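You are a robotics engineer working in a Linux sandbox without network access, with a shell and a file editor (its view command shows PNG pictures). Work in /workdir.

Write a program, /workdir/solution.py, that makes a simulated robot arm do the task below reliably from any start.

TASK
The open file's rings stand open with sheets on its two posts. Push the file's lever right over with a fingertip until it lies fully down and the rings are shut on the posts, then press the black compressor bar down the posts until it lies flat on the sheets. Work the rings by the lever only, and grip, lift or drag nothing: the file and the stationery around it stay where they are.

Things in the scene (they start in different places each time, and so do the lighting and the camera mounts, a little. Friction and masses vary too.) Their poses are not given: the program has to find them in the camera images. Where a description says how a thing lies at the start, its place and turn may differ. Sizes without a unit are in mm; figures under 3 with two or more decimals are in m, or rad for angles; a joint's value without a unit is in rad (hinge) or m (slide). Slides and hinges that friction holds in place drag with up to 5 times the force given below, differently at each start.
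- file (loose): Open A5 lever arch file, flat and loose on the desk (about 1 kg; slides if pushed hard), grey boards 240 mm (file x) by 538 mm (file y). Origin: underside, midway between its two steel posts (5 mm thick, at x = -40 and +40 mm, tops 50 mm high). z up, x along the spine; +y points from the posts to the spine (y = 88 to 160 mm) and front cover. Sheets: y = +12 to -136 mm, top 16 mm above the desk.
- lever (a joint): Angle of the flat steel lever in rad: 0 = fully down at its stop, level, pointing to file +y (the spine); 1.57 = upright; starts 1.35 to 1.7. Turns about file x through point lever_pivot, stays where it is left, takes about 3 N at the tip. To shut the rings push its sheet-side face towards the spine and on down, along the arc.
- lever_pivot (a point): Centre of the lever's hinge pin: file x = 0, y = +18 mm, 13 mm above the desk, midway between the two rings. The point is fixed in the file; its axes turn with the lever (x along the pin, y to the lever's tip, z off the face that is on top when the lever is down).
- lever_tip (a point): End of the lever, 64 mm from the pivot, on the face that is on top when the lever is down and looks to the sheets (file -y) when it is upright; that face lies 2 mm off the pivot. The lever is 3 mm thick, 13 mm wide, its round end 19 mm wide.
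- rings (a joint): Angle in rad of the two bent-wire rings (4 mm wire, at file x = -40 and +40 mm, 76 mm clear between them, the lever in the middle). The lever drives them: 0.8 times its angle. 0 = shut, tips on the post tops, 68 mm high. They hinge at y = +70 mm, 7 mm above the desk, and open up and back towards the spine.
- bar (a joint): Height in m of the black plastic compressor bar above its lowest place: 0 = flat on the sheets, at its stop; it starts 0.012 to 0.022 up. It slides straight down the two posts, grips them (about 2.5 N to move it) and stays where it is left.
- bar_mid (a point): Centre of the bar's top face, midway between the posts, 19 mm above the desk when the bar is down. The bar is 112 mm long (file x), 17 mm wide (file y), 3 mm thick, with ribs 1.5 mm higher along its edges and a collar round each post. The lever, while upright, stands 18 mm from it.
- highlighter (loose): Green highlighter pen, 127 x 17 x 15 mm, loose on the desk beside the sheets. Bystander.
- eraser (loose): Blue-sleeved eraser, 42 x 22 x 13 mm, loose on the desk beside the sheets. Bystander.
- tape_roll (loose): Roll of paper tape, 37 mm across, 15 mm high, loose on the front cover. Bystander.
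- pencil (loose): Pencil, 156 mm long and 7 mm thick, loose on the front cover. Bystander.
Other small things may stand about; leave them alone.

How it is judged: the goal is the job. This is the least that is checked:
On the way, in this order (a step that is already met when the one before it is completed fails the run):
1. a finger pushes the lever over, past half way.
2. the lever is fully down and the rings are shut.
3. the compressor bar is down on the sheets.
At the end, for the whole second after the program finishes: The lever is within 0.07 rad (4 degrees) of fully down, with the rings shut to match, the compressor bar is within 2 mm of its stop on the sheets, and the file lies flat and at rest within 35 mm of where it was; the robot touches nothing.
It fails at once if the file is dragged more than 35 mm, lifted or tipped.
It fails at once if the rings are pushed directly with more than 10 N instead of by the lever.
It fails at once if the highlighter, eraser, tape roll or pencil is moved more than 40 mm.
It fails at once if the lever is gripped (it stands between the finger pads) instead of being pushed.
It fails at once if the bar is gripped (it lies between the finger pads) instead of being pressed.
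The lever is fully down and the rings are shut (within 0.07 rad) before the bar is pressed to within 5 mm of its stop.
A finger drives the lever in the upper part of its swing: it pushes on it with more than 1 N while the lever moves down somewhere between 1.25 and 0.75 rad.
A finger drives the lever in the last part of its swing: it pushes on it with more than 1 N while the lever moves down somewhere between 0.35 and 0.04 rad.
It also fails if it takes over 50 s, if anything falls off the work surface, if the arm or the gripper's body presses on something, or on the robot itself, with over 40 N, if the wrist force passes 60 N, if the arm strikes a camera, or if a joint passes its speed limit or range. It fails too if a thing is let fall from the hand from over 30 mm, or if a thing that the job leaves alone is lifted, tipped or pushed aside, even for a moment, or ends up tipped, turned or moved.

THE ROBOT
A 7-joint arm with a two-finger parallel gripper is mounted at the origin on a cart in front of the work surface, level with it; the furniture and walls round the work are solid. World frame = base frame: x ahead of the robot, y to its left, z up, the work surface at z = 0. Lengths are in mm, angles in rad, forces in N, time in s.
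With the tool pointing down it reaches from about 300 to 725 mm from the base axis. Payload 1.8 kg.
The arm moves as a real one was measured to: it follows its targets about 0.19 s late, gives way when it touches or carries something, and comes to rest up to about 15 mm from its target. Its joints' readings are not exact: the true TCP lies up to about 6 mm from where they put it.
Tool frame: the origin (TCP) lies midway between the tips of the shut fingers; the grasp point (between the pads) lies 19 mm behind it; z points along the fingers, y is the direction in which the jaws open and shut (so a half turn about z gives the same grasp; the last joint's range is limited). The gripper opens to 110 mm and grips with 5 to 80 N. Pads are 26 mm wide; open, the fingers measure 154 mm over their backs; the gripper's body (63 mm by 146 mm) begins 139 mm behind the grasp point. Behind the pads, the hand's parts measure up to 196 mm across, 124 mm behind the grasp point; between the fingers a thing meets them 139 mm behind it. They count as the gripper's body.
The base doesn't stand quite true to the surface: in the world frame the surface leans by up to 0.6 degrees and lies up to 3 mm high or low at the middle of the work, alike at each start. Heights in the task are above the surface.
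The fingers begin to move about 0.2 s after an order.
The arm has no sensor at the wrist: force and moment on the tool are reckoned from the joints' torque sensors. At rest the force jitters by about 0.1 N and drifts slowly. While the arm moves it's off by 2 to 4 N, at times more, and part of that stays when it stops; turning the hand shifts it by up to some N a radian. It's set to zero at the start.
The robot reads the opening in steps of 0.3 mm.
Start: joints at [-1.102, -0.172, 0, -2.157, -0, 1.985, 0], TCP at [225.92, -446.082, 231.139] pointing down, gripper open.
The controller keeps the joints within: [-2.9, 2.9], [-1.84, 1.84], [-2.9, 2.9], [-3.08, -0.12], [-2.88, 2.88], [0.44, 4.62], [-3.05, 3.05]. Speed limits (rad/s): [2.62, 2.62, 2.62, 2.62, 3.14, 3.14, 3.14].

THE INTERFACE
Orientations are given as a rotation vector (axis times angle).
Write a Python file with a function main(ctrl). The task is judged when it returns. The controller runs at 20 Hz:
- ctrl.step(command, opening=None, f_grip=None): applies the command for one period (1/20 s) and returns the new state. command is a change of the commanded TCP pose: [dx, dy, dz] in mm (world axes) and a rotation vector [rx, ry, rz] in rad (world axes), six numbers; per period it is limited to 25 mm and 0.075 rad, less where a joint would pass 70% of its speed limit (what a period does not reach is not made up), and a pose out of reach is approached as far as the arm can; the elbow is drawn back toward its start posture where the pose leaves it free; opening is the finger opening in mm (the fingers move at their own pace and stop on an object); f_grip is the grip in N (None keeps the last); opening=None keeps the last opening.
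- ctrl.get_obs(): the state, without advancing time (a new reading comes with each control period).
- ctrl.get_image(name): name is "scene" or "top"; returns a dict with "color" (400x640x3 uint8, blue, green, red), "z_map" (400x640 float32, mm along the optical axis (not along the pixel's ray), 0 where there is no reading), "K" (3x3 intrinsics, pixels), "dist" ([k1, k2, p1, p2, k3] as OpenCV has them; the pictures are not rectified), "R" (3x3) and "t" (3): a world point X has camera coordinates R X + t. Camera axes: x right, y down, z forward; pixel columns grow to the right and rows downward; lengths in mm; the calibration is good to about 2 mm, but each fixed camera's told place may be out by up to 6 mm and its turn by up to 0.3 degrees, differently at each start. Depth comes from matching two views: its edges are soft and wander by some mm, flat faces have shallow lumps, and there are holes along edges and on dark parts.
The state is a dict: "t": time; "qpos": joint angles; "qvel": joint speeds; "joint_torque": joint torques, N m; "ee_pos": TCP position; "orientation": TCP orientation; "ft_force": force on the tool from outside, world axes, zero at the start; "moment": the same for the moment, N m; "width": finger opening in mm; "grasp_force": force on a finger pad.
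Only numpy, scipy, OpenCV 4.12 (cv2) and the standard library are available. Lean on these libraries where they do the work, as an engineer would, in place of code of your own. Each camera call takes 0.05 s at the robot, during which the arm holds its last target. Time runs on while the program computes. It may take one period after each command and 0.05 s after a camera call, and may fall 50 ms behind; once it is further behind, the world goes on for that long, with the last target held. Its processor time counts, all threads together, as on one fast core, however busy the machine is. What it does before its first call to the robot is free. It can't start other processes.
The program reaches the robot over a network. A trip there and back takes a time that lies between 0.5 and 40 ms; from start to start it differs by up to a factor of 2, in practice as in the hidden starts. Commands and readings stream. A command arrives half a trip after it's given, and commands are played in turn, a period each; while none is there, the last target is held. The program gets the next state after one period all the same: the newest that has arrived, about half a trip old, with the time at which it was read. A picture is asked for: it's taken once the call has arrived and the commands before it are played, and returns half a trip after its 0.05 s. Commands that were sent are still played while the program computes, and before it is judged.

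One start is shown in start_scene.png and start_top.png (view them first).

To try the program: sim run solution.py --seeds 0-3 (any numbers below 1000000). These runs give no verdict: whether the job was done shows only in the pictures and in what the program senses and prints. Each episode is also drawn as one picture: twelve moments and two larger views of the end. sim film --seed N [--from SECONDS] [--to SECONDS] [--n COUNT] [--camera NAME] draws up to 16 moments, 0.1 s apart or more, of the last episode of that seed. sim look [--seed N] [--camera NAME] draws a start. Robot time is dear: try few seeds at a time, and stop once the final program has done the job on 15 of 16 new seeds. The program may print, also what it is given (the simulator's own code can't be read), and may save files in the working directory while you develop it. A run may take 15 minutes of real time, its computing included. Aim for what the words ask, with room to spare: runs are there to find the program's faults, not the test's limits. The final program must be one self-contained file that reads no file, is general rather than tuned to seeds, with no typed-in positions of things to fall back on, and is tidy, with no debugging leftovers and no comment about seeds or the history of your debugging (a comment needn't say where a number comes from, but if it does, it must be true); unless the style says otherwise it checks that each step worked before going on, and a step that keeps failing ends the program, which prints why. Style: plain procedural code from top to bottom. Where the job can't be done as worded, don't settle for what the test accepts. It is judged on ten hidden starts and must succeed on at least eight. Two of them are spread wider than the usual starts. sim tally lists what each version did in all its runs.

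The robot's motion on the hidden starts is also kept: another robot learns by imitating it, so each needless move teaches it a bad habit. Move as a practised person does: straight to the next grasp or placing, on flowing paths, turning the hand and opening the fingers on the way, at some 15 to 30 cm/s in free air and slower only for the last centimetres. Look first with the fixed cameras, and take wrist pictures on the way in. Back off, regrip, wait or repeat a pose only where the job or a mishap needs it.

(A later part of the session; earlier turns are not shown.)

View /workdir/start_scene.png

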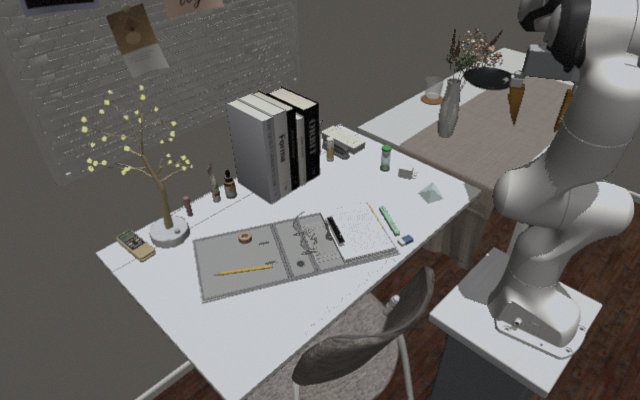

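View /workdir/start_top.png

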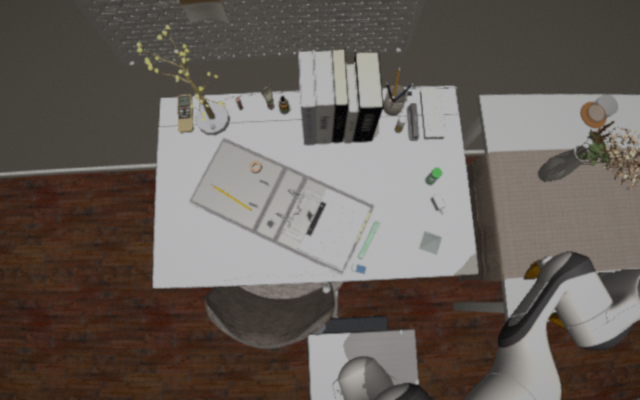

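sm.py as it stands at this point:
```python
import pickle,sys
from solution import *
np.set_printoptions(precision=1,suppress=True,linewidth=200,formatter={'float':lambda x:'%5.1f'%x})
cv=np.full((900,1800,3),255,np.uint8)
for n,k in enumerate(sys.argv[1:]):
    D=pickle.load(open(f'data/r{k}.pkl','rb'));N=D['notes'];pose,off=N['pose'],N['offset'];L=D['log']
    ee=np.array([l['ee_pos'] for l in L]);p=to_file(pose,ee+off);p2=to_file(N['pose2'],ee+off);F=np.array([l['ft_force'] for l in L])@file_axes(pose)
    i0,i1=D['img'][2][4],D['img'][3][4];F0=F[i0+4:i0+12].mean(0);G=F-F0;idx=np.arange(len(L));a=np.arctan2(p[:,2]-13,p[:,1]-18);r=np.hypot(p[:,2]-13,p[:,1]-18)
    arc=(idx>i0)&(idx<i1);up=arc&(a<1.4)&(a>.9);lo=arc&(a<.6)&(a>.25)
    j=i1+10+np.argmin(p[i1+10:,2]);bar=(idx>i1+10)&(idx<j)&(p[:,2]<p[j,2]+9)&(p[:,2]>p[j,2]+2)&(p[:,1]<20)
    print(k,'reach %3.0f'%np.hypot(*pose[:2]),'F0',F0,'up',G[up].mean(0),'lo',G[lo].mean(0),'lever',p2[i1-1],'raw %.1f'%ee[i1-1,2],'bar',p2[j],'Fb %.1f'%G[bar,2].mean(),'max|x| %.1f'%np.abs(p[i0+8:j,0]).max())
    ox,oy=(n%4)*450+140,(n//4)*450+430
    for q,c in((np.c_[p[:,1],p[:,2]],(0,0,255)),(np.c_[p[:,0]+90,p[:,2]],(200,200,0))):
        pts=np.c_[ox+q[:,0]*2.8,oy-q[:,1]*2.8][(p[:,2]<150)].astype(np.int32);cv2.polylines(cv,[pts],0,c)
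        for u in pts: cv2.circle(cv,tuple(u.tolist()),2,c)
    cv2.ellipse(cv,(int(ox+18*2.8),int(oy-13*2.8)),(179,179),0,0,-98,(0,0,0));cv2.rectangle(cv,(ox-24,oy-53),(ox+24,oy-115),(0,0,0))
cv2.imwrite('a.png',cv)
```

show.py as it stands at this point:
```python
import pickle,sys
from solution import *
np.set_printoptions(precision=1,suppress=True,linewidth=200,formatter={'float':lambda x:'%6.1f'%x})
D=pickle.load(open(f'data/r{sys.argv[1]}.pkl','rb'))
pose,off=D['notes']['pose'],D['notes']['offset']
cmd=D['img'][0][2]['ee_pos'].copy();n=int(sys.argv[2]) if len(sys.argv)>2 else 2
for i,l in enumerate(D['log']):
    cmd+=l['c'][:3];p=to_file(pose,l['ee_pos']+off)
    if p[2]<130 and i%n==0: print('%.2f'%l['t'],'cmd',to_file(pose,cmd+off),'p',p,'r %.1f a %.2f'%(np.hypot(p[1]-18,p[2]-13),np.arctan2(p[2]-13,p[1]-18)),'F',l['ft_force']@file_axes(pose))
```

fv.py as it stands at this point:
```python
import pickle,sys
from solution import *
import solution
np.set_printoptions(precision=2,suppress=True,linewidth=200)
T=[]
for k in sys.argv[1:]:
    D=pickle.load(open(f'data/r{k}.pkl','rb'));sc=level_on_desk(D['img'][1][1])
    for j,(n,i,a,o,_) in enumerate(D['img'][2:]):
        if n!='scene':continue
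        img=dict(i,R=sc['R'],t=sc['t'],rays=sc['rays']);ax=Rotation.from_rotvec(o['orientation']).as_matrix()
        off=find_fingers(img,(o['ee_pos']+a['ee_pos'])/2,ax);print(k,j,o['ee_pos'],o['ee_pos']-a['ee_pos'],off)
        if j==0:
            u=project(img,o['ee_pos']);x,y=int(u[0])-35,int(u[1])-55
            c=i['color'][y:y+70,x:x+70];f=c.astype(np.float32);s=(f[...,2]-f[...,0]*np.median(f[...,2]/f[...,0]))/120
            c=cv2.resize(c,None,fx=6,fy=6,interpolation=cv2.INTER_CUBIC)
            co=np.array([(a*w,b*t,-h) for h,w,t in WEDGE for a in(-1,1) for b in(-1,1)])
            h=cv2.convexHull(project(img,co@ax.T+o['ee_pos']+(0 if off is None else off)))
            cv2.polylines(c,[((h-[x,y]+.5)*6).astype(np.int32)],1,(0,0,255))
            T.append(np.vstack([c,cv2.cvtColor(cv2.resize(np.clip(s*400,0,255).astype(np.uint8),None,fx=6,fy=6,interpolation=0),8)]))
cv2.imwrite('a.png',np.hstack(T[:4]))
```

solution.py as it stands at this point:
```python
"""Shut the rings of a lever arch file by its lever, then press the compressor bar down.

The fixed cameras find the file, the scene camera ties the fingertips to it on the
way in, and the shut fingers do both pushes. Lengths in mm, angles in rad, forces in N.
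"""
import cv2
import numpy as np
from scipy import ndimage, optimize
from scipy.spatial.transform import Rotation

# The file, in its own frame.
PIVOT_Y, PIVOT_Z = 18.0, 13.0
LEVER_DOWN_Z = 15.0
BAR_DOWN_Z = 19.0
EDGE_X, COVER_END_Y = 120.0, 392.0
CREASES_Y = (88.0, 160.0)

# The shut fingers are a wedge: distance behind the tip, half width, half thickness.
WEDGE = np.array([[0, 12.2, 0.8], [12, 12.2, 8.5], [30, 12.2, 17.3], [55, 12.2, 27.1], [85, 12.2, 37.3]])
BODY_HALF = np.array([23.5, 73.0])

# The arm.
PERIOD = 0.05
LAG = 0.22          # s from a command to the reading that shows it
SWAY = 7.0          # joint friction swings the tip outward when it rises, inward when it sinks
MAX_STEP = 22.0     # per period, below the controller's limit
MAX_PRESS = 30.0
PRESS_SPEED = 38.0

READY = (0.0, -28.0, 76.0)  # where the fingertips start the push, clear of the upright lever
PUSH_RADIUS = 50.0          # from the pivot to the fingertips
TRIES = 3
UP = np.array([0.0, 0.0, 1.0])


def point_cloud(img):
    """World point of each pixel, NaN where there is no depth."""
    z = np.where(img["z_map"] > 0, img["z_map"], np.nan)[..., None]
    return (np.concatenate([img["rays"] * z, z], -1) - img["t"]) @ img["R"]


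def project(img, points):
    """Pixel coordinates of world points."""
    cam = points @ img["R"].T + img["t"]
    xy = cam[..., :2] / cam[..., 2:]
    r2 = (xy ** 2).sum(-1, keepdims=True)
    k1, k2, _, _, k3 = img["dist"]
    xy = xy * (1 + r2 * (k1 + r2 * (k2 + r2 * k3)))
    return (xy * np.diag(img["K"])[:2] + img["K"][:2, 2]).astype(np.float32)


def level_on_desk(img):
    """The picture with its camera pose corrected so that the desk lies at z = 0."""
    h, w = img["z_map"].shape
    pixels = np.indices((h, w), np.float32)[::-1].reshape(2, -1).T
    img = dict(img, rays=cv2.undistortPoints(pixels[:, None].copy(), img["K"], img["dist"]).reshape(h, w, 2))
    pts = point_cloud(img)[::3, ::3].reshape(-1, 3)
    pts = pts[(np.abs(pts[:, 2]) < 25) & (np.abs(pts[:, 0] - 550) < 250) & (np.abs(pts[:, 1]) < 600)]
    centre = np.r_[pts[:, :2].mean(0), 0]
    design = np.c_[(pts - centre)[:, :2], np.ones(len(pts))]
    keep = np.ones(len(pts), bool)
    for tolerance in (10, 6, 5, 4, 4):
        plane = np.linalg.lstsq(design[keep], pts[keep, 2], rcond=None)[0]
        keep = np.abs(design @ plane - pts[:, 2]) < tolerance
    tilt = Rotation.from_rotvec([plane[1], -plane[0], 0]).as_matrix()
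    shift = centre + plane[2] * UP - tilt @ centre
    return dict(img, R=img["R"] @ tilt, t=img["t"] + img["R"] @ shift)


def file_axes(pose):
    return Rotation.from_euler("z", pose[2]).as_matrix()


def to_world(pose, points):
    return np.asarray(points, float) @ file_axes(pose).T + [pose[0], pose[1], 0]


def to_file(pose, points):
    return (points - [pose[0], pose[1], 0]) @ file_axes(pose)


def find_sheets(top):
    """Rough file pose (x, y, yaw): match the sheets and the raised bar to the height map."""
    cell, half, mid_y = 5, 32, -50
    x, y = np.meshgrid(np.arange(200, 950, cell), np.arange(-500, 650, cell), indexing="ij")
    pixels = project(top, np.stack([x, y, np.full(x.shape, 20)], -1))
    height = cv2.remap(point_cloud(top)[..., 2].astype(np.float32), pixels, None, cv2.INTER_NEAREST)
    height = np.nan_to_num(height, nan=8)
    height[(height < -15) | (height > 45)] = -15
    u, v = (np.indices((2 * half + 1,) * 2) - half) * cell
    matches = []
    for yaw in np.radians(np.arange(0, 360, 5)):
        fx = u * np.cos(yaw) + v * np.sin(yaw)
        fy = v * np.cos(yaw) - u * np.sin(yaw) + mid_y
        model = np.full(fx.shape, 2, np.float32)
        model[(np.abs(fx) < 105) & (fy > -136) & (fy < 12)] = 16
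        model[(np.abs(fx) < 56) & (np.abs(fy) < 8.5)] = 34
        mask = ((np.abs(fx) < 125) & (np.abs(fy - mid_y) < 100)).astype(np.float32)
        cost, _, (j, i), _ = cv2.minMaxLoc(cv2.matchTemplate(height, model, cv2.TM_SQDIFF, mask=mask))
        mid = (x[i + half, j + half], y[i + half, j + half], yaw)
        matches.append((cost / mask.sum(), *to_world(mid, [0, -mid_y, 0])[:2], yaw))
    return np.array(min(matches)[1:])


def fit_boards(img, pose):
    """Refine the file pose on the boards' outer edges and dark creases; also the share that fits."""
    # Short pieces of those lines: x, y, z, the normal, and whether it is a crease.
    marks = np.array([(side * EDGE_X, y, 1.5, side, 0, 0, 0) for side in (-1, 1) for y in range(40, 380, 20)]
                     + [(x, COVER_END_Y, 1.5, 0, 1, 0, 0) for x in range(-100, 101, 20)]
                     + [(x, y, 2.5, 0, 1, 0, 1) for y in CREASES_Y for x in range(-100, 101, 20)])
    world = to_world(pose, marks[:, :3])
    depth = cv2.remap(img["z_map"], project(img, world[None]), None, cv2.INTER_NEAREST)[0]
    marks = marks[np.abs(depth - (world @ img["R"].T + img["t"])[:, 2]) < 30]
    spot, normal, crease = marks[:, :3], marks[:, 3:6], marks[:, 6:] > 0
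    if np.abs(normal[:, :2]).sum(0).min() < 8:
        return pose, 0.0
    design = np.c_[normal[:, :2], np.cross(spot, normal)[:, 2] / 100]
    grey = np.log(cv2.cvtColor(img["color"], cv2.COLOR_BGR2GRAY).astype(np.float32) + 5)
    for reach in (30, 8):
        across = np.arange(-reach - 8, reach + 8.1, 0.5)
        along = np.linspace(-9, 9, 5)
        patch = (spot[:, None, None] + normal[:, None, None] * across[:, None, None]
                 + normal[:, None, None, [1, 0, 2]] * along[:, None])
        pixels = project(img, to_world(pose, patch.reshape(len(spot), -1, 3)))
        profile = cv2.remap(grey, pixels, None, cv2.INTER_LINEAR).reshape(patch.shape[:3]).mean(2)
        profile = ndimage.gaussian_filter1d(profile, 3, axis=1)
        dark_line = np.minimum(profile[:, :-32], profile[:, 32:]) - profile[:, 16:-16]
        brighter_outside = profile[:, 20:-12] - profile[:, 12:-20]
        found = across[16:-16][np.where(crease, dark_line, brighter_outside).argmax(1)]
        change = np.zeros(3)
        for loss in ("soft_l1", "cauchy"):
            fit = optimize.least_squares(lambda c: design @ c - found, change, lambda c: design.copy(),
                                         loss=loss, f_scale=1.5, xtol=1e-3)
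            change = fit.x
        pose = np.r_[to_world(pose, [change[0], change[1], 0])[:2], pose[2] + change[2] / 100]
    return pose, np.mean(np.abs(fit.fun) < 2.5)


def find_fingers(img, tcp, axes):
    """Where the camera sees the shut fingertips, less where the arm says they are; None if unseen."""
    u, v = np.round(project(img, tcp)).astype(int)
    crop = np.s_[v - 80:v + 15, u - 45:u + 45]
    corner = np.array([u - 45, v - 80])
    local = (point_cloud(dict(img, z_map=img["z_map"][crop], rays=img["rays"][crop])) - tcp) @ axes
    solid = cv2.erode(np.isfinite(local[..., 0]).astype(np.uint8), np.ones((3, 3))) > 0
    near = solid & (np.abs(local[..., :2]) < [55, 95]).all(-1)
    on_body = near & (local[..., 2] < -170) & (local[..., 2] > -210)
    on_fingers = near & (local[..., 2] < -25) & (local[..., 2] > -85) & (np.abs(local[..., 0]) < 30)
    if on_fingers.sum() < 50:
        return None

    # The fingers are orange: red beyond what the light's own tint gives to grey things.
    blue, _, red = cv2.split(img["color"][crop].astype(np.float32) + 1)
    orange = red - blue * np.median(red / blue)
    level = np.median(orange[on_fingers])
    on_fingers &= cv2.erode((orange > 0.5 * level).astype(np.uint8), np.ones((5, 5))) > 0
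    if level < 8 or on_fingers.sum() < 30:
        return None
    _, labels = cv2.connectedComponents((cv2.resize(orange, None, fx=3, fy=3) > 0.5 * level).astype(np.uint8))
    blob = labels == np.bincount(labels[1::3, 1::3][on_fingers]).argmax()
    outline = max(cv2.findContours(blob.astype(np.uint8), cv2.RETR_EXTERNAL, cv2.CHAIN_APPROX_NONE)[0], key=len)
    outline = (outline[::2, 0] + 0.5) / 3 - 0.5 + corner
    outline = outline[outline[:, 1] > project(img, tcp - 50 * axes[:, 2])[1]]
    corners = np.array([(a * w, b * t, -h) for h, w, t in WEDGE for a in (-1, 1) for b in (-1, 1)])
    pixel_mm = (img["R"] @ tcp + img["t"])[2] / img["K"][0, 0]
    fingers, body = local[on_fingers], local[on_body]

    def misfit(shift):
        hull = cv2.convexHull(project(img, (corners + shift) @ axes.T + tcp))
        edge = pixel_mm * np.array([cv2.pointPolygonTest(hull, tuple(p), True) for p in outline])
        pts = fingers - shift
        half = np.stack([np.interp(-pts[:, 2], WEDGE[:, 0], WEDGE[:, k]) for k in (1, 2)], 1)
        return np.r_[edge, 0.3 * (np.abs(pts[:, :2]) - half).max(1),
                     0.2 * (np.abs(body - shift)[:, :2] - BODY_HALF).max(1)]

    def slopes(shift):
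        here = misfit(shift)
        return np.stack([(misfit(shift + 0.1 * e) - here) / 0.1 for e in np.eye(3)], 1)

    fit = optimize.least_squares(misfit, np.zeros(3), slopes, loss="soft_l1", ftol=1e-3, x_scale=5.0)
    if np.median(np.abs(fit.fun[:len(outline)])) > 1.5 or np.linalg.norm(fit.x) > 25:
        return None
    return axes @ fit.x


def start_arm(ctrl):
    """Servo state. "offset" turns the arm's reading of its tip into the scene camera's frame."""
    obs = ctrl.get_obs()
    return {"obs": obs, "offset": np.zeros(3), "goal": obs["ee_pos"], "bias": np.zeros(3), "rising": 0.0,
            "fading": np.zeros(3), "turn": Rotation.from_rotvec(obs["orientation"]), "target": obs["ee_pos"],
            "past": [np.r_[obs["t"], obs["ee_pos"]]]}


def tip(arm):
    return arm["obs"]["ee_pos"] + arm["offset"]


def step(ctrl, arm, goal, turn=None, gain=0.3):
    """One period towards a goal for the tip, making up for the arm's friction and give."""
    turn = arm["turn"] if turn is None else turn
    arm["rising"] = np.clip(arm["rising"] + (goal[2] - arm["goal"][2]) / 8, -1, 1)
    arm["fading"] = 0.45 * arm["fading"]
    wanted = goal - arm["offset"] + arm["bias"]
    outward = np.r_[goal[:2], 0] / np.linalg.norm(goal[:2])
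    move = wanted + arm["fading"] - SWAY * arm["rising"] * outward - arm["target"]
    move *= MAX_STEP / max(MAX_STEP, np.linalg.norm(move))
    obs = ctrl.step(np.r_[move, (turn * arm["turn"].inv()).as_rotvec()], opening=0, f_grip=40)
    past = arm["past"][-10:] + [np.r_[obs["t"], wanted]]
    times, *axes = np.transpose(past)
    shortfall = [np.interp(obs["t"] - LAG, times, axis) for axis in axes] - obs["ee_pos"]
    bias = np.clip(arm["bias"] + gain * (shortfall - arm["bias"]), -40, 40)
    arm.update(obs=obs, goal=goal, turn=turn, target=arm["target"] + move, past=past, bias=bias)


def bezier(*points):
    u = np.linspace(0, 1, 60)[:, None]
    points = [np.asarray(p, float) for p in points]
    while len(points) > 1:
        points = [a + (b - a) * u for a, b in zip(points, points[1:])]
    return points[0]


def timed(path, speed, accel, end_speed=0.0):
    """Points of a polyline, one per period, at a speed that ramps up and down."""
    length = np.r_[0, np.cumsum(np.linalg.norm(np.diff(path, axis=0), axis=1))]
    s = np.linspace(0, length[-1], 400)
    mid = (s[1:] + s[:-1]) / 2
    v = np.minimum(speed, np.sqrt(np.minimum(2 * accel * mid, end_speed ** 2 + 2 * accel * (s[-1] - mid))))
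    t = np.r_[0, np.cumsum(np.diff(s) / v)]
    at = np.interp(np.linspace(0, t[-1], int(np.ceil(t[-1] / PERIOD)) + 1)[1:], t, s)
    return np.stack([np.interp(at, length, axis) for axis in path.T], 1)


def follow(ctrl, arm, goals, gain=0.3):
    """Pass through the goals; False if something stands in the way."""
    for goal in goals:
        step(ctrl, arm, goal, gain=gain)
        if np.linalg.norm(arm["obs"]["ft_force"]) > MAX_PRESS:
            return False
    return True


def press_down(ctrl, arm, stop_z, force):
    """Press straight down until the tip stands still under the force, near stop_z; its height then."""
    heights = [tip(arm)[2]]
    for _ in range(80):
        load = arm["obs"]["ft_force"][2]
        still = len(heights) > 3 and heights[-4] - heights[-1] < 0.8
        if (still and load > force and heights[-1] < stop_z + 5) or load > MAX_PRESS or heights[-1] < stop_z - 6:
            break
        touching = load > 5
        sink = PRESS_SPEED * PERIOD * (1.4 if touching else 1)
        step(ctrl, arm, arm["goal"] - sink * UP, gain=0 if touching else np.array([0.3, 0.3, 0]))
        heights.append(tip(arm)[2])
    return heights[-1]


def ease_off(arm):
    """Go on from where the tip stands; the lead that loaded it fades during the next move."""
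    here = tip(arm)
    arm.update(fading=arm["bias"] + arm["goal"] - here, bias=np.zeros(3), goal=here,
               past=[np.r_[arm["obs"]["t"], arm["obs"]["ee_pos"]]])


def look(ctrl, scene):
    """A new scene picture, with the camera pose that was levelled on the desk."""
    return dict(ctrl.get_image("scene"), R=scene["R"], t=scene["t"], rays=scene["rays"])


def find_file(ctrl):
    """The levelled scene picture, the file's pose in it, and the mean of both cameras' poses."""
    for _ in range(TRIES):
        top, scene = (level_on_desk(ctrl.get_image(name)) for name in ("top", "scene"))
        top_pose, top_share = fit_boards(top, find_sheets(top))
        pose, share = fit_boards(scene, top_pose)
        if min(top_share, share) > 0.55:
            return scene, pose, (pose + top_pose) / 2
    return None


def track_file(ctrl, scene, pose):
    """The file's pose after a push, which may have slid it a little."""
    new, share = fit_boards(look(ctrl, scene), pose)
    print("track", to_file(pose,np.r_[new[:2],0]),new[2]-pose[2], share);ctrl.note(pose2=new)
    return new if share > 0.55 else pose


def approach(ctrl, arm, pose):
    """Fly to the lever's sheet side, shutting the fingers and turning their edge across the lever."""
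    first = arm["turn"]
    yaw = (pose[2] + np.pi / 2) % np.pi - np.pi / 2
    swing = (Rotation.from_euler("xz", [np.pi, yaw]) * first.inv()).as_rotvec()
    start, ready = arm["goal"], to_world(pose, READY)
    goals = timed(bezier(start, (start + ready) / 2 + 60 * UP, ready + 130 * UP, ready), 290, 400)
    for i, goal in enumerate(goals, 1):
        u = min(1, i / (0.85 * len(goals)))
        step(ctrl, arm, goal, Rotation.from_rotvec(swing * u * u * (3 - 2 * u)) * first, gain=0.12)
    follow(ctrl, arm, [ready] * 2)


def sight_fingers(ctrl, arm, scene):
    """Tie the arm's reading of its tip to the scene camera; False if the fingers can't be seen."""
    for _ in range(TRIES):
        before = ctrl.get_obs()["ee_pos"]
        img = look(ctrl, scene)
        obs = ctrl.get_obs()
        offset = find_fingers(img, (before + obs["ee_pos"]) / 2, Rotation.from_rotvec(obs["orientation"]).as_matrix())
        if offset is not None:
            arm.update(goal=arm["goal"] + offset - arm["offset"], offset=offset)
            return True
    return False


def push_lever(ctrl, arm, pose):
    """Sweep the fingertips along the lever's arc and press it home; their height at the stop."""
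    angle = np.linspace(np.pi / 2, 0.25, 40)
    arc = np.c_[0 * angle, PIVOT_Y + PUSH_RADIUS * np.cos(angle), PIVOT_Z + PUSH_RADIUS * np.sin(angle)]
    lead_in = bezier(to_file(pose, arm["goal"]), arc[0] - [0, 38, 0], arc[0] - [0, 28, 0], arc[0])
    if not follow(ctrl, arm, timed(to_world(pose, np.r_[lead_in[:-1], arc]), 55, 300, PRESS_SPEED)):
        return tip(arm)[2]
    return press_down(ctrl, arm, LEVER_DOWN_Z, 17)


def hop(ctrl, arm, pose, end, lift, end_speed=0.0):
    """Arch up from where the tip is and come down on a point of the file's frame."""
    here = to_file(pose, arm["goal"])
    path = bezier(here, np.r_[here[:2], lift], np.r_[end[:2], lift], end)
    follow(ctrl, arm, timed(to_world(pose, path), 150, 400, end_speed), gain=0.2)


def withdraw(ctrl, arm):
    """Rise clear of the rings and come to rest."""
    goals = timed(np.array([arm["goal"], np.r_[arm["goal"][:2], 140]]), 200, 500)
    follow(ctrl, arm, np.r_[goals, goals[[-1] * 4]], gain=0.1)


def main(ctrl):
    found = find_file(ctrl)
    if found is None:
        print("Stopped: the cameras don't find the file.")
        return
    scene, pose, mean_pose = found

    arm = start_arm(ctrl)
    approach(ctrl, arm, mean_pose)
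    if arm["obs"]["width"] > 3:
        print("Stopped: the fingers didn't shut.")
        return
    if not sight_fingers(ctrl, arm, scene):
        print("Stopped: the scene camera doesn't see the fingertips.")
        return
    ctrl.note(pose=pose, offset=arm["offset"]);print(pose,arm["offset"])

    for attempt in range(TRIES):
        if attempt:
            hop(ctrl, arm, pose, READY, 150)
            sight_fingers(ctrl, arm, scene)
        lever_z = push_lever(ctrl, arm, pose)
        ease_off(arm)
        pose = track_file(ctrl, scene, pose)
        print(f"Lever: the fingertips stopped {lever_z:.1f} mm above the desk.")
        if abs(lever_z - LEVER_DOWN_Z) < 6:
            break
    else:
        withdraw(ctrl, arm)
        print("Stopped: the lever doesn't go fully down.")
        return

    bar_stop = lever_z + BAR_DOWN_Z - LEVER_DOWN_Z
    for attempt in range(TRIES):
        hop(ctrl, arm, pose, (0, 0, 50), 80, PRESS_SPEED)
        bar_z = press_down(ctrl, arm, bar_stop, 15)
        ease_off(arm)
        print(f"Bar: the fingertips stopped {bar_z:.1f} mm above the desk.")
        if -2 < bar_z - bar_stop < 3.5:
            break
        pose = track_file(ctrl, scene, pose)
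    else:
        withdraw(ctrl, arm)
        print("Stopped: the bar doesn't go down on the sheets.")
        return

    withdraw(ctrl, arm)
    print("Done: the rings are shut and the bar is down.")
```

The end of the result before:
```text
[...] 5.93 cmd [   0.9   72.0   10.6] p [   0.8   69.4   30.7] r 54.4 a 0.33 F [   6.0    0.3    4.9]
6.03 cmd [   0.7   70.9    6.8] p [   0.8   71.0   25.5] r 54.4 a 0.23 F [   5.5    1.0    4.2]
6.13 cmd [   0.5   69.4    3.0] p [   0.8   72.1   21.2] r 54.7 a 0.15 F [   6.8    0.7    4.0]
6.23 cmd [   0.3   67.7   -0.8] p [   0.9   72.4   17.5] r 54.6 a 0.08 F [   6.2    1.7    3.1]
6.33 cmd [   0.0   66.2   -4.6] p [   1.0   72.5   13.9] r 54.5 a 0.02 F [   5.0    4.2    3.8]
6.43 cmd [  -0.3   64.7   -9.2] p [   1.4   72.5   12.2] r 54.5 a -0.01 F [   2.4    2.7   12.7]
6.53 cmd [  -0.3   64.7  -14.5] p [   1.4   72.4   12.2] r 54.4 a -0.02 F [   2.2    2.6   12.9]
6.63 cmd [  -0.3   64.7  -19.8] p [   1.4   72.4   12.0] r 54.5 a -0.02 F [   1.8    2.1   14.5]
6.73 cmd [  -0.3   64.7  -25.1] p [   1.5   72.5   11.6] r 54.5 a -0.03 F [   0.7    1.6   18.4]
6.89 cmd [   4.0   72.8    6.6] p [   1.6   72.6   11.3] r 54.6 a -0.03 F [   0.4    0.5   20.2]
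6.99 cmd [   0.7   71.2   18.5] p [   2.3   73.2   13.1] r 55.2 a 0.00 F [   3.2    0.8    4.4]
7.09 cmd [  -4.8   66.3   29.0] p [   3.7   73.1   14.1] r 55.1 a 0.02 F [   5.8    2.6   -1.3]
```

```bash
cd /workdir; python3 - <<'E'
s=open('solution.py').read()
a=s.index('READY = ');b=s.index('TRIES = 3')
s=s[:a]+'''# The push runs down a slant, so that it holds the file to the desk, and joins an arc round the pivot.
PUSH_RADIUS = 42.0
PUSH_SPEED = 55.0
ARC_ANGLES = np.linspace(1.1, 0.3, 30)
ARC = np.c_[0 * ARC_ANGLES, PIVOT_Y + PUSH_RADIUS * np.cos(ARC_ANGLES), PIVOT_Z + PUSH_RADIUS * np.sin(ARC_ANGLES)]
SLANT = np.array([0, np.sin(ARC_ANGLES[0]), -np.cos(ARC_ANGLES[0])])
READY = ARC[0] - 75 * SLANT

'''+s[b:]
s=s.replace('def timed(path, speed, accel, end_speed=0.0):','def timed(path, speed, start_speed=0.0, end_speed=0.0):')
s=s.replace('''    v = np.minimum(speed, np.sqrt(np.minimum(2 * accel * mid, end_speed ** 2 + 2 * accel * (s[-1] - mid))))
''','''    squared = np.minimum(start_speed ** 2 + 2 * ACCEL * mid, end_speed ** 2 + 2 * ACCEL * (s[-1] - mid))
    v = np.minimum(speed, np.sqrt(squared))
''').replace('MAX_PRESS = 30.0\n','ACCEL = 400.0\nMAX_PRESS = 30.0\n')
s=s.replace('''    goals = timed(bezier(start, (start + ready) / 2 + 60 * UP, ready + 130 * UP, ready), 290, 400)
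''','''    above = to_world(pose, READY + [0, -40, 100])
    goals = timed(bezier(start, (start + ready) / 2 + 60 * UP, above, ready), 290, end_speed=PUSH_SPEED)
''').replace('''    follow(ctrl, arm, [ready] * 2)
''','')
s=s.replace('''        if offset is not None:
''','''        if offset is not None:
            offset[2] *= 0.3  # the arm knows its height better than the depth camera does
''')
a=s.index('    angle = np.linspace(np.pi / 2, 0.25');b=s.index('        return tip(arm)[2]')
s=s[:a]+'''    lead_in = bezier(to_file(pose, arm["goal"]), READY + 12 * SLANT, READY + 28 * SLANT)
    if not follow(ctrl, arm, timed(to_world(pose, np.r_[lead_in, ARC]), PUSH_SPEED, PUSH_SPEED, PRESS_SPEED)):
'''+s[b:]
s=s.replace('150, 400, end_speed)','150, end_speed=end_speed)').replace('200, 500)','200)')
open('solution.py','w').write(s)
E
cat solution.py wrap.txt > dev.py; sim run dev.py --seeds 3,5,6,8 | tee out.txt | grep -v drawn; python3 sm.py $(awk '/ log /{print $2}' out.txt); python3 show.py 198388 2
```

View /workdir/a.png

```text
seed 3: ran (11.23 s, 0.24 s of it while the program computed)
  peaks (forces smoothed over 0.04 s; joint_speed as a share of its limit): {'wrist_N': 24.07, 'joint_speed': 0.21}
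  printed:
    [585.52 -19.63   6.13] [-1.67  3.27  0.85]
    track [0.27 0.36 0.  ] 0.0007588955110282569 0.9104477611940298
    Lever: the fingertips stopped 15.0 mm above the desk.
    Bar: the fingertips stopped 20.1 mm above the desk.
    Done: the rings are shut and the bar is down.
    log 195044
seed 5: ran (11.96 s, 0.24 s of it while the program computed)
  peaks (forces smoothed over 0.04 s; joint_speed as a share of its limit): {'wrist_N': 21.92, 'joint_speed': 0.3}
  printed:
    [497.53 229.34   3.27] [ 0.34 -0.21  1.29]
    track [0.98 4.67 0.  ] 6.4650616491412904e-06 0.9787234042553191
    Lever: the fingertips stopped 15.4 mm above the desk.
    Bar: the fingertips stopped 20.9 mm above the desk.
    Done: the rings are shut and the bar is down.
    log 197409
seed 6: ran (12.38 s, 0.23 s of it while the program computed)
  peaks (forces smoothed over 0.04 s; joint_speed as a share of its limit): {'wrist_N': 22.86, 'joint_speed': 0.29}
  printed:
    [614.39 255.28   3.02] [3.03 1.56 0.28]
    track [-0.94 -0.05  0.  ] -0.003027423588388256 1.0
    Lever: the fingertips stopped 14.8 mm above the desk.
    Bar: the fingertips stopped 20.3 mm above the desk.
    Done: the rings are shut and the bar is down.
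    log 192024
seed 8: ran (11.45 s, 0.23 s of it while the program computed)
  peaks (forces smoothed over 0.04 s; joint_speed as a share of its limit): {'wrist_N': 23.24, 'joint_speed': 0.23}
  printed:
    [480.85 165.05   6.12] [-0.08 -2.58 -0.24]
    track [ 0.64 -0.24  0.  ] 0.0022199950820001035 0.9076923076923077
    Lever: the fingertips stopped 13.9 mm above the desk.
    Bar: the fingertips stopped 18.9 mm above the desk.
    Done: the rings are shut and the bar is down.
    log 198388
4 run
195044 reach 586 F0 [ -1.4  -1.8  -1.7] up [ -1.7  -1.3   3.8] lo [ -0.1  -0.3   3.0] lever [  1.0  58.7  15.0] raw 14.1 bar [ -0.4   1.2  19.9] Fb 10.4 max|x| 6.6
197409 reach 548 F0 [  1.9   3.6   0.6] up [ -1.4  -3.3   1.8] lo [ -2.5  -3.0   3.8] lever [ -2.7  55.9  15.4] raw 14.1 bar [ -1.4   0.2  20.8] Fb 2.6 max|x| 5.7
192024 reach 665 F0 [  4.6   1.6  -0.1] up [ -1.3  -2.7   4.4] lo [ -1.6  -4.3   3.7] lever [  3.4  62.0  14.8] raw 14.6 bar [ -2.4   1.8  20.0] Fb 10.3 max|x| 10.2
198388 reach 508 F0 [  6.1   1.7  -0.5] up [  nan   nan   nan] lo [  nan   nan   nan] lever [ -8.0 -47.0 102.5] raw 102.8 bar [  0.9  59.9  13.6] Fb nan max|x| 1.5
3.08 cmd [  -0.1  -40.2   94.0] p [ -11.3  -63.3  121.9] r 135.9 a 2.21 F [   4.5    1.9    0.8]
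3.18 cmd [   0.9  -35.4   85.6] p [  -8.2  -51.8  108.8] r 118.5 a 2.20 F [   5.7    2.4    0.4]
3.39 cmd [   1.9  -31.0   81.8] p [  -6.0  -37.8   86.9] r 92.6 a 2.22 F [   4.9    1.1   -0.6]
3.49 cmd [   4.2  -24.6   80.2] p [  -5.6  -35.6   82.5] r 87.8 a 2.23 F [   5.1    0.8   -0.4]
3.59 cmd [   5.4  -18.8   78.8] p [  -3.7  -33.1   81.6] r 85.5 a 2.21 F [   5.9   -0.1   -1.0]
3.69 cmd [   5.3  -13.7   76.7] p [  -1.3  -28.2   82.0] r 83.0 a 2.16 F [   6.5    2.1   -1.1]
3.79 cmd [   5.3   -8.5   73.6] p [  -0.2  -22.1   81.8] r 79.7 a 2.10 F [   6.5    2.2   -0.1]
3.89 cmd [   5.4   -3.6   70.2] p [  -0.2  -16.2   80.3] r 75.5 a 2.04 F [   5.0    2.2    0.0]
3.99 cmd [   5.4    1.0   67.2] p [  -0.4  -10.8   77.6] r 70.7 a 1.99 F [   6.3    0.8    0.4]
4.09 cmd [   5.5    5.7   64.3] p [  -0.7   -6.0   74.1] r 65.6 a 1.94 F [   4.8    1.2   -0.2]
4.19 cmd [   5.8   10.5   61.8] p [  -0.9   -1.5   70.6] r 60.8 a 1.90 F [   5.1    1.8   -1.2]
4.29 cmd [   6.0   15.5   59.4] p [  -0.8    2.6   67.6] r 56.7 a 1.85 F [   5.6   -0.3    3.5]
4.39 cmd [   5.9   21.1   56.9] p [   0.4    3.8   66.3] r 55.2 a 1.83 F [   4.6   -1.3    3.8]
4.49 cmd [   5.5   28.2   53.6] p [   1.1    5.8   65.6] r 54.0 a 1.80 F [   5.5   -2.4    3.4]
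4.59 cmd [   5.1   35.4   49.9] p [   1.4   10.1   64.7] r 52.3 a 1.72 F [   4.4   -2.0    4.3]
4.69 cmd [   4.7   41.8   46.0] p [   1.5   16.9   63.3] r 50.3 a 1.59 F [   5.6   -1.0    4.8]
4.79 cmd [   4.2   47.3   42.0] p [   1.5   25.1   60.5] r 48.0 a 1.42 F [   5.3   -0.4    3.4]
4.89 cmd [   3.9   51.7   38.1] p [   1.2   32.8   56.3] r 45.8 a 1.24 F [   6.5   -1.0    2.8]
4.99 cmd [   3.6   55.2   34.4] p [   0.9   38.7   51.6] r 43.8 a 1.08 F [   5.0   -0.5    4.0]
5.09 cmd [   3.4   58.7   30.5] p [   0.8   43.1   47.6] r 42.8 a 0.94 F [   5.7   -1.1    5.3]
5.19 cmd [   3.2   61.7   26.1] p [   0.8   47.0   44.1] r 42.5 a 0.82 F [   6.3   -0.5    4.3]
5.29 cmd [   2.9   64.1   21.3] p [   0.8   50.3   40.2] r 42.3 a 0.70 F [   6.7   -0.9    3.7]
5.39 cmd [   2.7   65.9   16.5] p [   0.8   53.3   35.9] r 42.1 a 0.58 F [   5.5   -1.8    3.5]
5.49 cmd [   2.5   66.0   12.0] p [   0.8   55.8   31.1] r 41.9 a 0.45 F [   6.5    0.0    4.3]
5.59 cmd [   2.4   66.0    8.2] p [   0.8   57.6   26.3] r 41.8 a 0.32 F [   6.1    0.9    2.5]
5.69 cmd [   2.2   66.0    4.4] p [   0.8   58.7   21.8] r 41.7 a 0.21 F [   6.3    0.0    2.4]
5.79 cmd [   2.0   65.5    0.6] p [   0.8   59.4   17.7] r 41.7 a 0.11 F [   6.7   -0.3    3.1]
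5.89 cmd [   1.8   65.1   -3.2] p [   1.0   59.7   14.4] r 41.7 a 0.03 F [   3.7   -1.9   12.2]
5.99 cmd [   1.6   64.9   -8.5] p [   1.3   59.8   14.4] r 41.8 a 0.03 F [   2.1   -2.9   12.8]
6.09 cmd [   1.6   64.9  -13.9] p [   1.2   59.6   14.2] r 41.6 a 0.03 F [   2.3   -2.8   15.3]
6.19 cmd [   1.6   64.9  -19.2] p [   1.3   59.6   14.0] r 41.6 a 0.02 F [   1.8   -3.2   16.8]
6.34 cmd [   4.1   63.7   -1.4] p [   1.4   59.6   13.6] r 41.6 a 0.01 F [   0.4   -3.0   21.3]
6.44 cmd [   2.9   61.0   15.9] p [   2.0   59.8   14.4] r 41.9 a 0.03 F [   0.5   -2.6   12.0]
6.54 cmd [  -3.1   56.0   26.5] p [   3.0   59.9   15.9] r 42.0 a 0.07 F [   5.3   -0.2    1.1]
6.64 cmd [  -5.5   52.0   38.8] p [   4.6   59.2   17.5] r 41.5 a 0.11 F [   5.7   -0.1   -1.4]
6.74 cmd [  -6.7   45.8   52.9] p [   6.4   57.9   22.3] r 41.0 a 0.23 F [   6.3    1.3   -1.6]
6.84 cmd [  -8.2   36.0   64.8] p [   6.8   54.4   32.0] r 41.1 a 0.48 F [   6.1    1.5   -2.3]
6.94 cmd [  -9.6   23.0   71.5] p [   7.1   48.4   45.5] r 44.5 a 0.82 F [   6.2    2.1   -1.5]
7.04 cmd [  -9.7   10.1   70.5] p [   7.2   39.1   58.8] r 50.5 a 1.14 F [   4.9    3.9   -0.6]
7.14 cmd [  -5.3    4.9   63.0] p [   6.9   27.0   67.7] r 55.5 a 1.41 F [   5.1    1.5    1.2]
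7.24 cmd [  -1.4    5.2   55.4] p [   5.5   14.1   69.3] r 56.5 a 1.64 F [   5.9    0.2    0.3]
7.34 cmd [  -2.1    4.7   50.5] p [   3.2    4.7   65.1] r 53.8 a 1.82 F [   5.7   -0.2    0.7]
7.44 cmd [  -2.1    4.5   46.7] p [   0.9    0.6   59.8] r 49.9 a 1.93 F [   5.4   -0.1    1.1]
7.54 cmd [  -1.7    4.6   42.9] p [  -0.5   -0.0   54.7] r 45.4 a 1.98 F [   5.3    0.9    1.3]
7.64 cmd [  -1.2    4.5   39.1] p [  -0.9    0.1   50.3] r 41.3 a 2.02 F [   5.2    2.4    1.5]
7.74 cmd [  -0.9    4.3   35.3] p [  -0.7    0.5   46.4] r 37.8 a 2.05 F [   5.2    2.3    1.4]
7.84 cmd [  -0.7    4.1   31.5] p [  -0.1    0.5   42.8] r 34.6 a 2.10 F [   4.8    1.4    1.3]
7.94 cmd [  -0.6    3.9   27.7] p [   0.4    0.4   39.2] r 31.5 a 2.16 F [   5.9    1.0    0.7]
8.04 cmd [  -0.6    3.8   23.9] p [   0.7    0.3   35.5] r 28.7 a 2.24 F [   3.9   -0.2    7.7]
8.14 cmd [  -0.7    3.7   18.6] p [   0.7    0.4   35.0] r 28.2 a 2.25 F [   3.5   -1.3    8.5]
8.24 cmd [  -0.7    3.7   13.2] p [   0.7    0.3   34.8] r 28.0 a 2.25 F [   3.4   -1.1    9.2]
8.34 cmd [  -0.7    3.7    7.9] p [   0.7    0.4   33.4] r 27.0 a 2.28 F [   3.4   -1.1    9.1]
8.44 cmd [  -0.7    3.7    2.6] p [   0.6    0.4   30.0] r 24.4 a 2.37 F [   3.4   -0.2    9.1]
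8.54 cmd [  -0.7    3.7   -2.7] p [   0.6    0.4   25.0] r 21.3 a 2.54 F [   2.9    0.1    9.6]
8.64 cmd [  -0.7    3.7   -8.0] p [   0.6    0.5   19.3] r 18.6 a 2.80 F [   2.7   -1.0   13.7]
8.74 cmd [  -0.7    3.7  -13.4] p [   0.9    0.7   18.9] r 18.3 a 2.81 F [   0.2   -1.7   18.4]
8.84 cmd [   3.0    3.5    3.9] p [   0.9    0.7   18.8] r 18.3 a 2.82 F [   0.1   -1.2   20.5]
8.94 cmd [   2.5    1.8   20.8] p [   1.4    0.7   19.4] r 18.4 a 2.78 F [  -1.0   -0.3   12.4]
9.04 cmd [  -3.4   -1.6   31.4] p [   1.9    0.7   20.2] r 18.8 a 2.75 F [   5.2    1.8    1.7]
9.14 cmd [  -5.6   -2.7   43.9] p [   3.3   -0.1   21.6] r 20.1 a 2.70 F [   6.6    1.0   -1.0]
9.24 cmd [  -6.1   -2.5   60.4] p [   4.8   -1.4   26.5] r 23.7 a 2.53 F [   5.9    0.8   -1.5]
9.34 cmd [  -6.7   -2.1   80.4] p [   4.1   -3.1   36.6] r 31.6 a 2.30 F [   4.7    1.8   -1.6]
9.44 cmd [  -7.0   -1.4  100.4] p [   3.0   -4.0   52.6] r 45.3 a 2.08 F [   3.4    2.1   -1.6]
9.54 cmd [  -7.2   -0.7  116.8] p [   2.6   -3.7   73.4] r 64.2 a 1.92 F [   4.9    2.5   -2.5]
9.64 cmd [  -7.4   -0.2  128.9] p [   2.6   -2.8   95.4] r 85.0 a 1.82 F [   4.0    1.3    0.5]
9.74 cmd [  -7.7    0.2  136.8] p [   2.6   -1.9  114.6] r 103.6 a 1.76 F [   6.3    1.8   -0.2]
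9.84 cmd [  -7.9    0.4  140.5] p [   2.2   -1.4  128.6] r 117.2 a 1.74 F [   5.4    1.5    1.3]
/workdir/sm.py:11: RuntimeWarning: Mean of empty slice.
  print(k,'reach %3.0f'%np.hypot(*pose[:2]),'F0',F0,'up',G[up].mean(0),'lo',G[lo].mean(0),'lever',p2[i1-1],'raw %.1f'%ee[i1-1,2],'bar',p2[j],'Fb %.1f'%G[bar,2].mean(),'max|x| %.1f'%np.abs(p[i0+8:j,0]).max())
numpy/_core/_methods.py:136: RuntimeWarning: invalid value encountered in divide
  ret = um.true_divide(
numpy/_core/_methods.py:144: RuntimeWarning: invalid value encountered in scalar divide
  ret = ret.dtype.type(ret / rcount)
```

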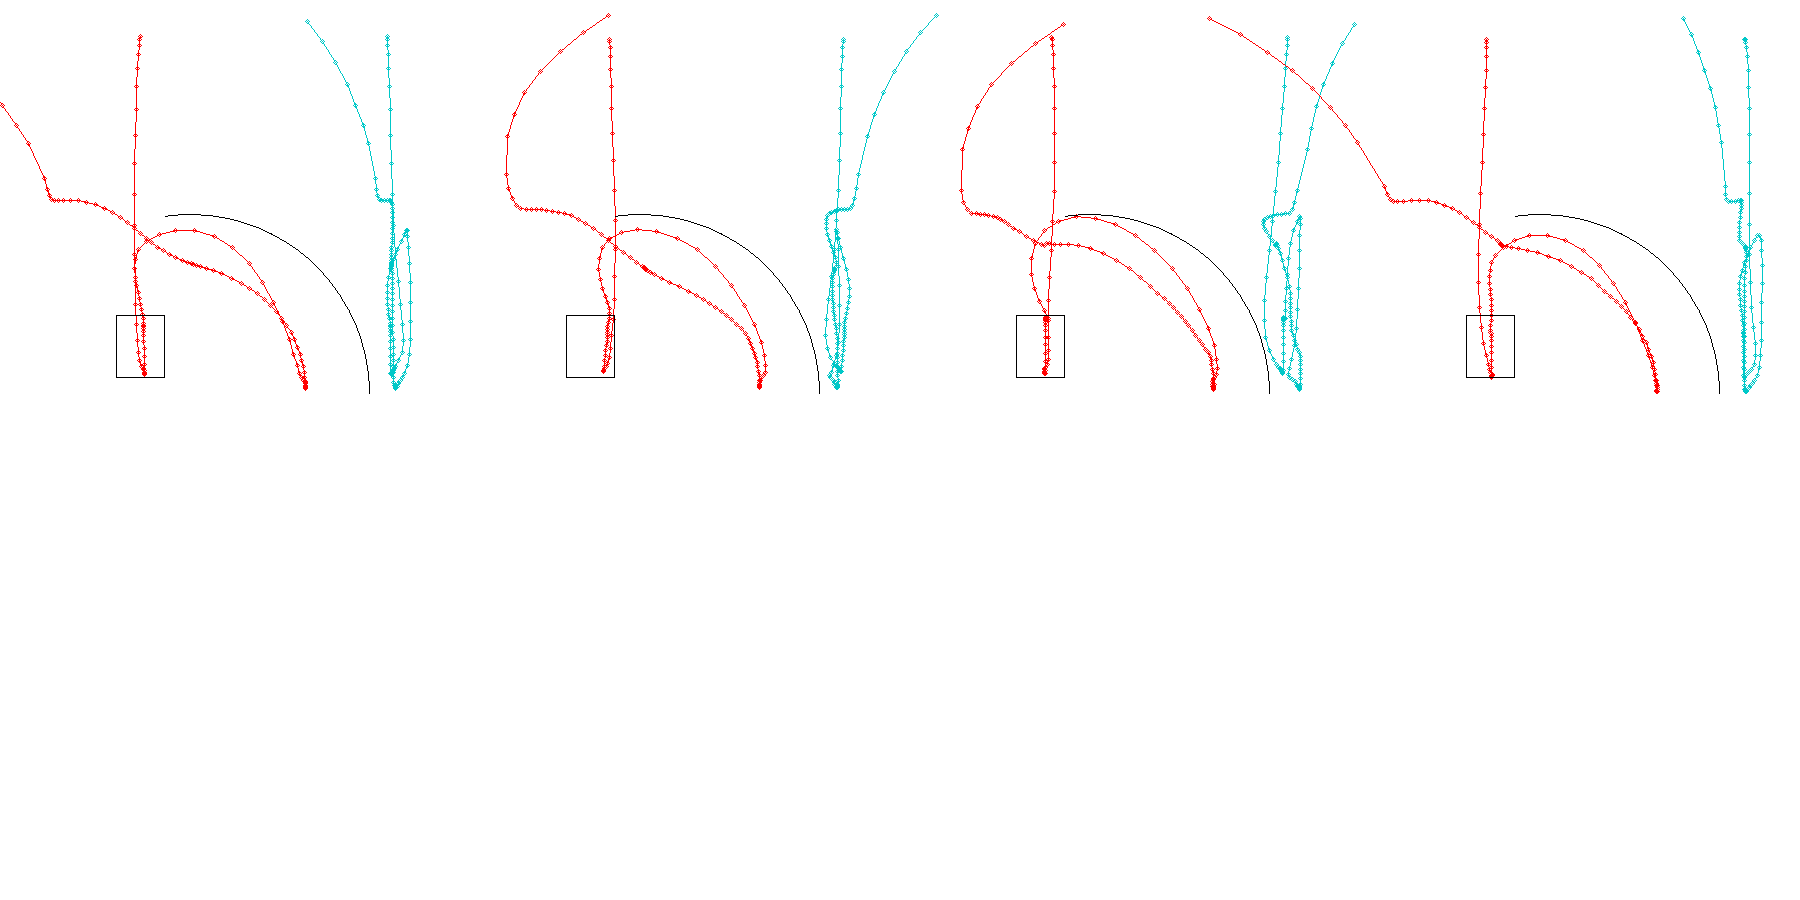

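```bash
cd /workdir; python3 show.py 197409 2 | sed -n 5,32p; sed -i 's/^        off=find_fingers/        print(a["t"],o["t"]);off=find_fingers/' fv.py; python3 fv.py 195044 197409 192024 198388
```

View /workdir/a.png

```text
4.05 cmd [  -6.1  -18.5   78.2] p [   2.0  -22.8   78.9] r 77.5 a 2.13 F [   1.3    3.9    1.2]
4.15 cmd [  -6.1  -14.4   76.1] p [  -0.2  -19.2   78.9] r 75.6 a 2.08 F [   1.4    3.9    0.3]
4.25 cmd [  -5.6   -9.6   73.3] p [  -1.9  -15.5   78.4] r 73.4 a 2.04 F [   2.0    3.6    0.3]
4.35 cmd [  -4.7   -4.7   70.2] p [  -3.6  -11.3   77.8] r 71.1 a 2.00 F [   1.8    2.9    0.9]
4.45 cmd [  -3.3    0.2   66.7] p [  -5.2   -6.6   76.6] r 68.2 a 1.94 F [   0.8    2.5    2.2]
4.55 cmd [  -1.7    5.0   63.1] p [  -5.7   -1.4   73.8] r 63.8 a 1.88 F [   0.9    3.7    1.4]
4.65 cmd [  -0.4    9.7   60.1] p [  -5.0    4.0   69.8] r 58.5 a 1.81 F [   0.6    3.3    1.0]
4.75 cmd [   0.6   14.2   57.7] p [  -3.7    9.3   65.4] r 53.1 a 1.74 F [   0.9    3.3    0.5]
4.85 cmd [   1.1   18.7   55.6] p [  -2.5   14.3   61.5] r 48.7 a 1.65 F [   1.1    3.0   -0.2]
4.95 cmd [   1.5   23.2   53.7] p [  -2.1   18.7   58.6] r 45.6 a 1.56 F [   2.9    0.9    2.5]
5.05 cmd [   2.2   28.5   51.5] p [  -2.6   19.8   57.4] r 44.4 a 1.53 F [   2.3   -0.6    3.6]
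5.15 cmd [   3.0   35.3   48.6] p [  -3.0   21.5   56.3] r 43.4 a 1.49 F [   1.6   -0.9    3.9]
5.25 cmd [   3.8   42.0   45.2] p [  -3.2   25.5   54.2] r 41.9 a 1.39 F [   1.3   -0.3    4.3]
5.35 cmd [   4.7   47.6   41.5] p [  -3.3   31.9   51.3] r 40.7 a 1.22 F [   0.7    0.7    2.6]
5.45 cmd [   5.5   52.1   37.5] p [  -3.2   38.1   48.0] r 40.4 a 1.05 F [   0.2    0.3    1.8]
5.55 cmd [   6.3   56.1   32.9] p [  -3.2   42.8   45.2] r 40.6 a 0.91 F [  -0.1    0.9    2.2]
5.65 cmd [   7.1   59.6   27.5] p [  -3.0   46.8   42.4] r 41.2 a 0.79 F [   0.7    1.4    2.1]
5.75 cmd [   7.8   62.1   21.8] p [  -2.6   50.7   39.4] r 42.0 a 0.68 F [  -0.7    0.8    3.3]
5.85 cmd [   8.3   62.5   17.4] p [  -2.1   54.2   36.2] r 43.0 a 0.57 F [   0.1    1.4    4.4]
5.95 cmd [   8.7   62.7   13.6] p [  -1.7   56.7   32.6] r 43.3 a 0.47 F [  -0.4   -0.1    4.3]
6.05 cmd [   9.1   62.9    9.8] p [  -1.7   58.1   29.1] r 43.3 a 0.38 F [  -1.8    0.2    4.2]
6.15 cmd [   9.6   62.5    6.0] p [  -1.6   59.2   25.9] r 43.2 a 0.30 F [  -0.6    1.3    4.6]
6.25 cmd [  10.0   61.9    2.2] p [  -1.5   60.0   22.6] r 43.1 a 0.22 F [  -0.6    1.6    4.1]
6.35 cmd [  10.3   61.4   -1.6] p [  -1.5   60.5   19.3] r 42.9 a 0.15 F [  -0.6    2.2    4.7]
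6.45 cmd [  10.7   60.7   -5.4] p [  -1.5   60.7   16.1] r 42.8 a 0.07 F [   0.8    1.0   11.1]
6.55 cmd [  10.9   60.3  -10.7] p [  -1.7   60.5   15.9] r 42.6 a 0.07 F [   1.9    2.0   13.6]
6.65 cmd [  10.9   60.3  -16.0] p [  -1.7   60.6   15.7] r 42.7 a 0.06 F [   1.9    2.2   14.8]
6.75 cmd [  10.9   60.3  -21.4] p [  -1.7   60.6   15.4] r 42.6 a 0.06 F [   2.8    2.7   18.8]
2.9 2.9667
195044 0 [574.93 -57.45  93.57] [ 2.34  3.61 -7.75] [-1.67  3.27  2.82]
5.9667 6.025
195044 1 [597.63  35.23  13.96] [ 0.04 -0.01 -0.17] [-1.85  3.51 -1.94]
9.875 9.9333
195044 2 [585.25 -22.22 139.47] [-0.27  0.12 -0.09] [-0.06  5.07  0.77]
3.7 3.75
197409 0 [486.27 258.49  96.41] [ 1.72  1.01 -7.24] [ 0.34 -0.21  4.31]
6.75 6.8083
197409 1 [506.47 169.65  13.86] [ 0.04  0.   -0.22] [ 2.38 -0.49 -0.41]
10.6083 10.6583
197409 2 [497.24 222.61 138.1 ] [-0.24 -0.03 -0.07] [0.81 1.23 1.92]
3.9417 4.0083
192024 0 [611.43 282.43  90.65] [ 2.1   0.59 -9.09] [3.03 1.56 0.94]
7.1083 7.1667
192024 1 [600.97 192.65  14.4 ] [ 0.03  0.01 -0.16] None
11.0167 11.0833
192024 2 [612.11 249.51 139.84] [-0.24 -0.07 -0.08] [ 4.71  1.65 -3.15]
3.2333 3.2833
198388 0 [467.65 125.81  97.01] [ 1.3   3.66 -5.76] None
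3.2833 3.3417
198388 1 [468.67 129.15  91.15] [ 1.02  3.34 -5.86] [-0.08 -2.58 -0.81]
6.2417 6.2917
198388 2 [491.68 226.32  14.01] [ 0.03  0.01 -0.16] [ 1.39 -2.02 -2.26]
10.0917 10.15
198388 3 [481.56 166.36 139.68] [-0.23  0.03 -0.05] [1.44 0.93 1.18]
/workdir/fv.py:14: RuntimeWarning: divide by zero encountered in divide
  c=i['color'][y:y+70,x:x+70];f=c.astype(np.float32);s=(f[...,2]-f[...,0]*np.median(f[...,2]/f[...,0]))/120
```

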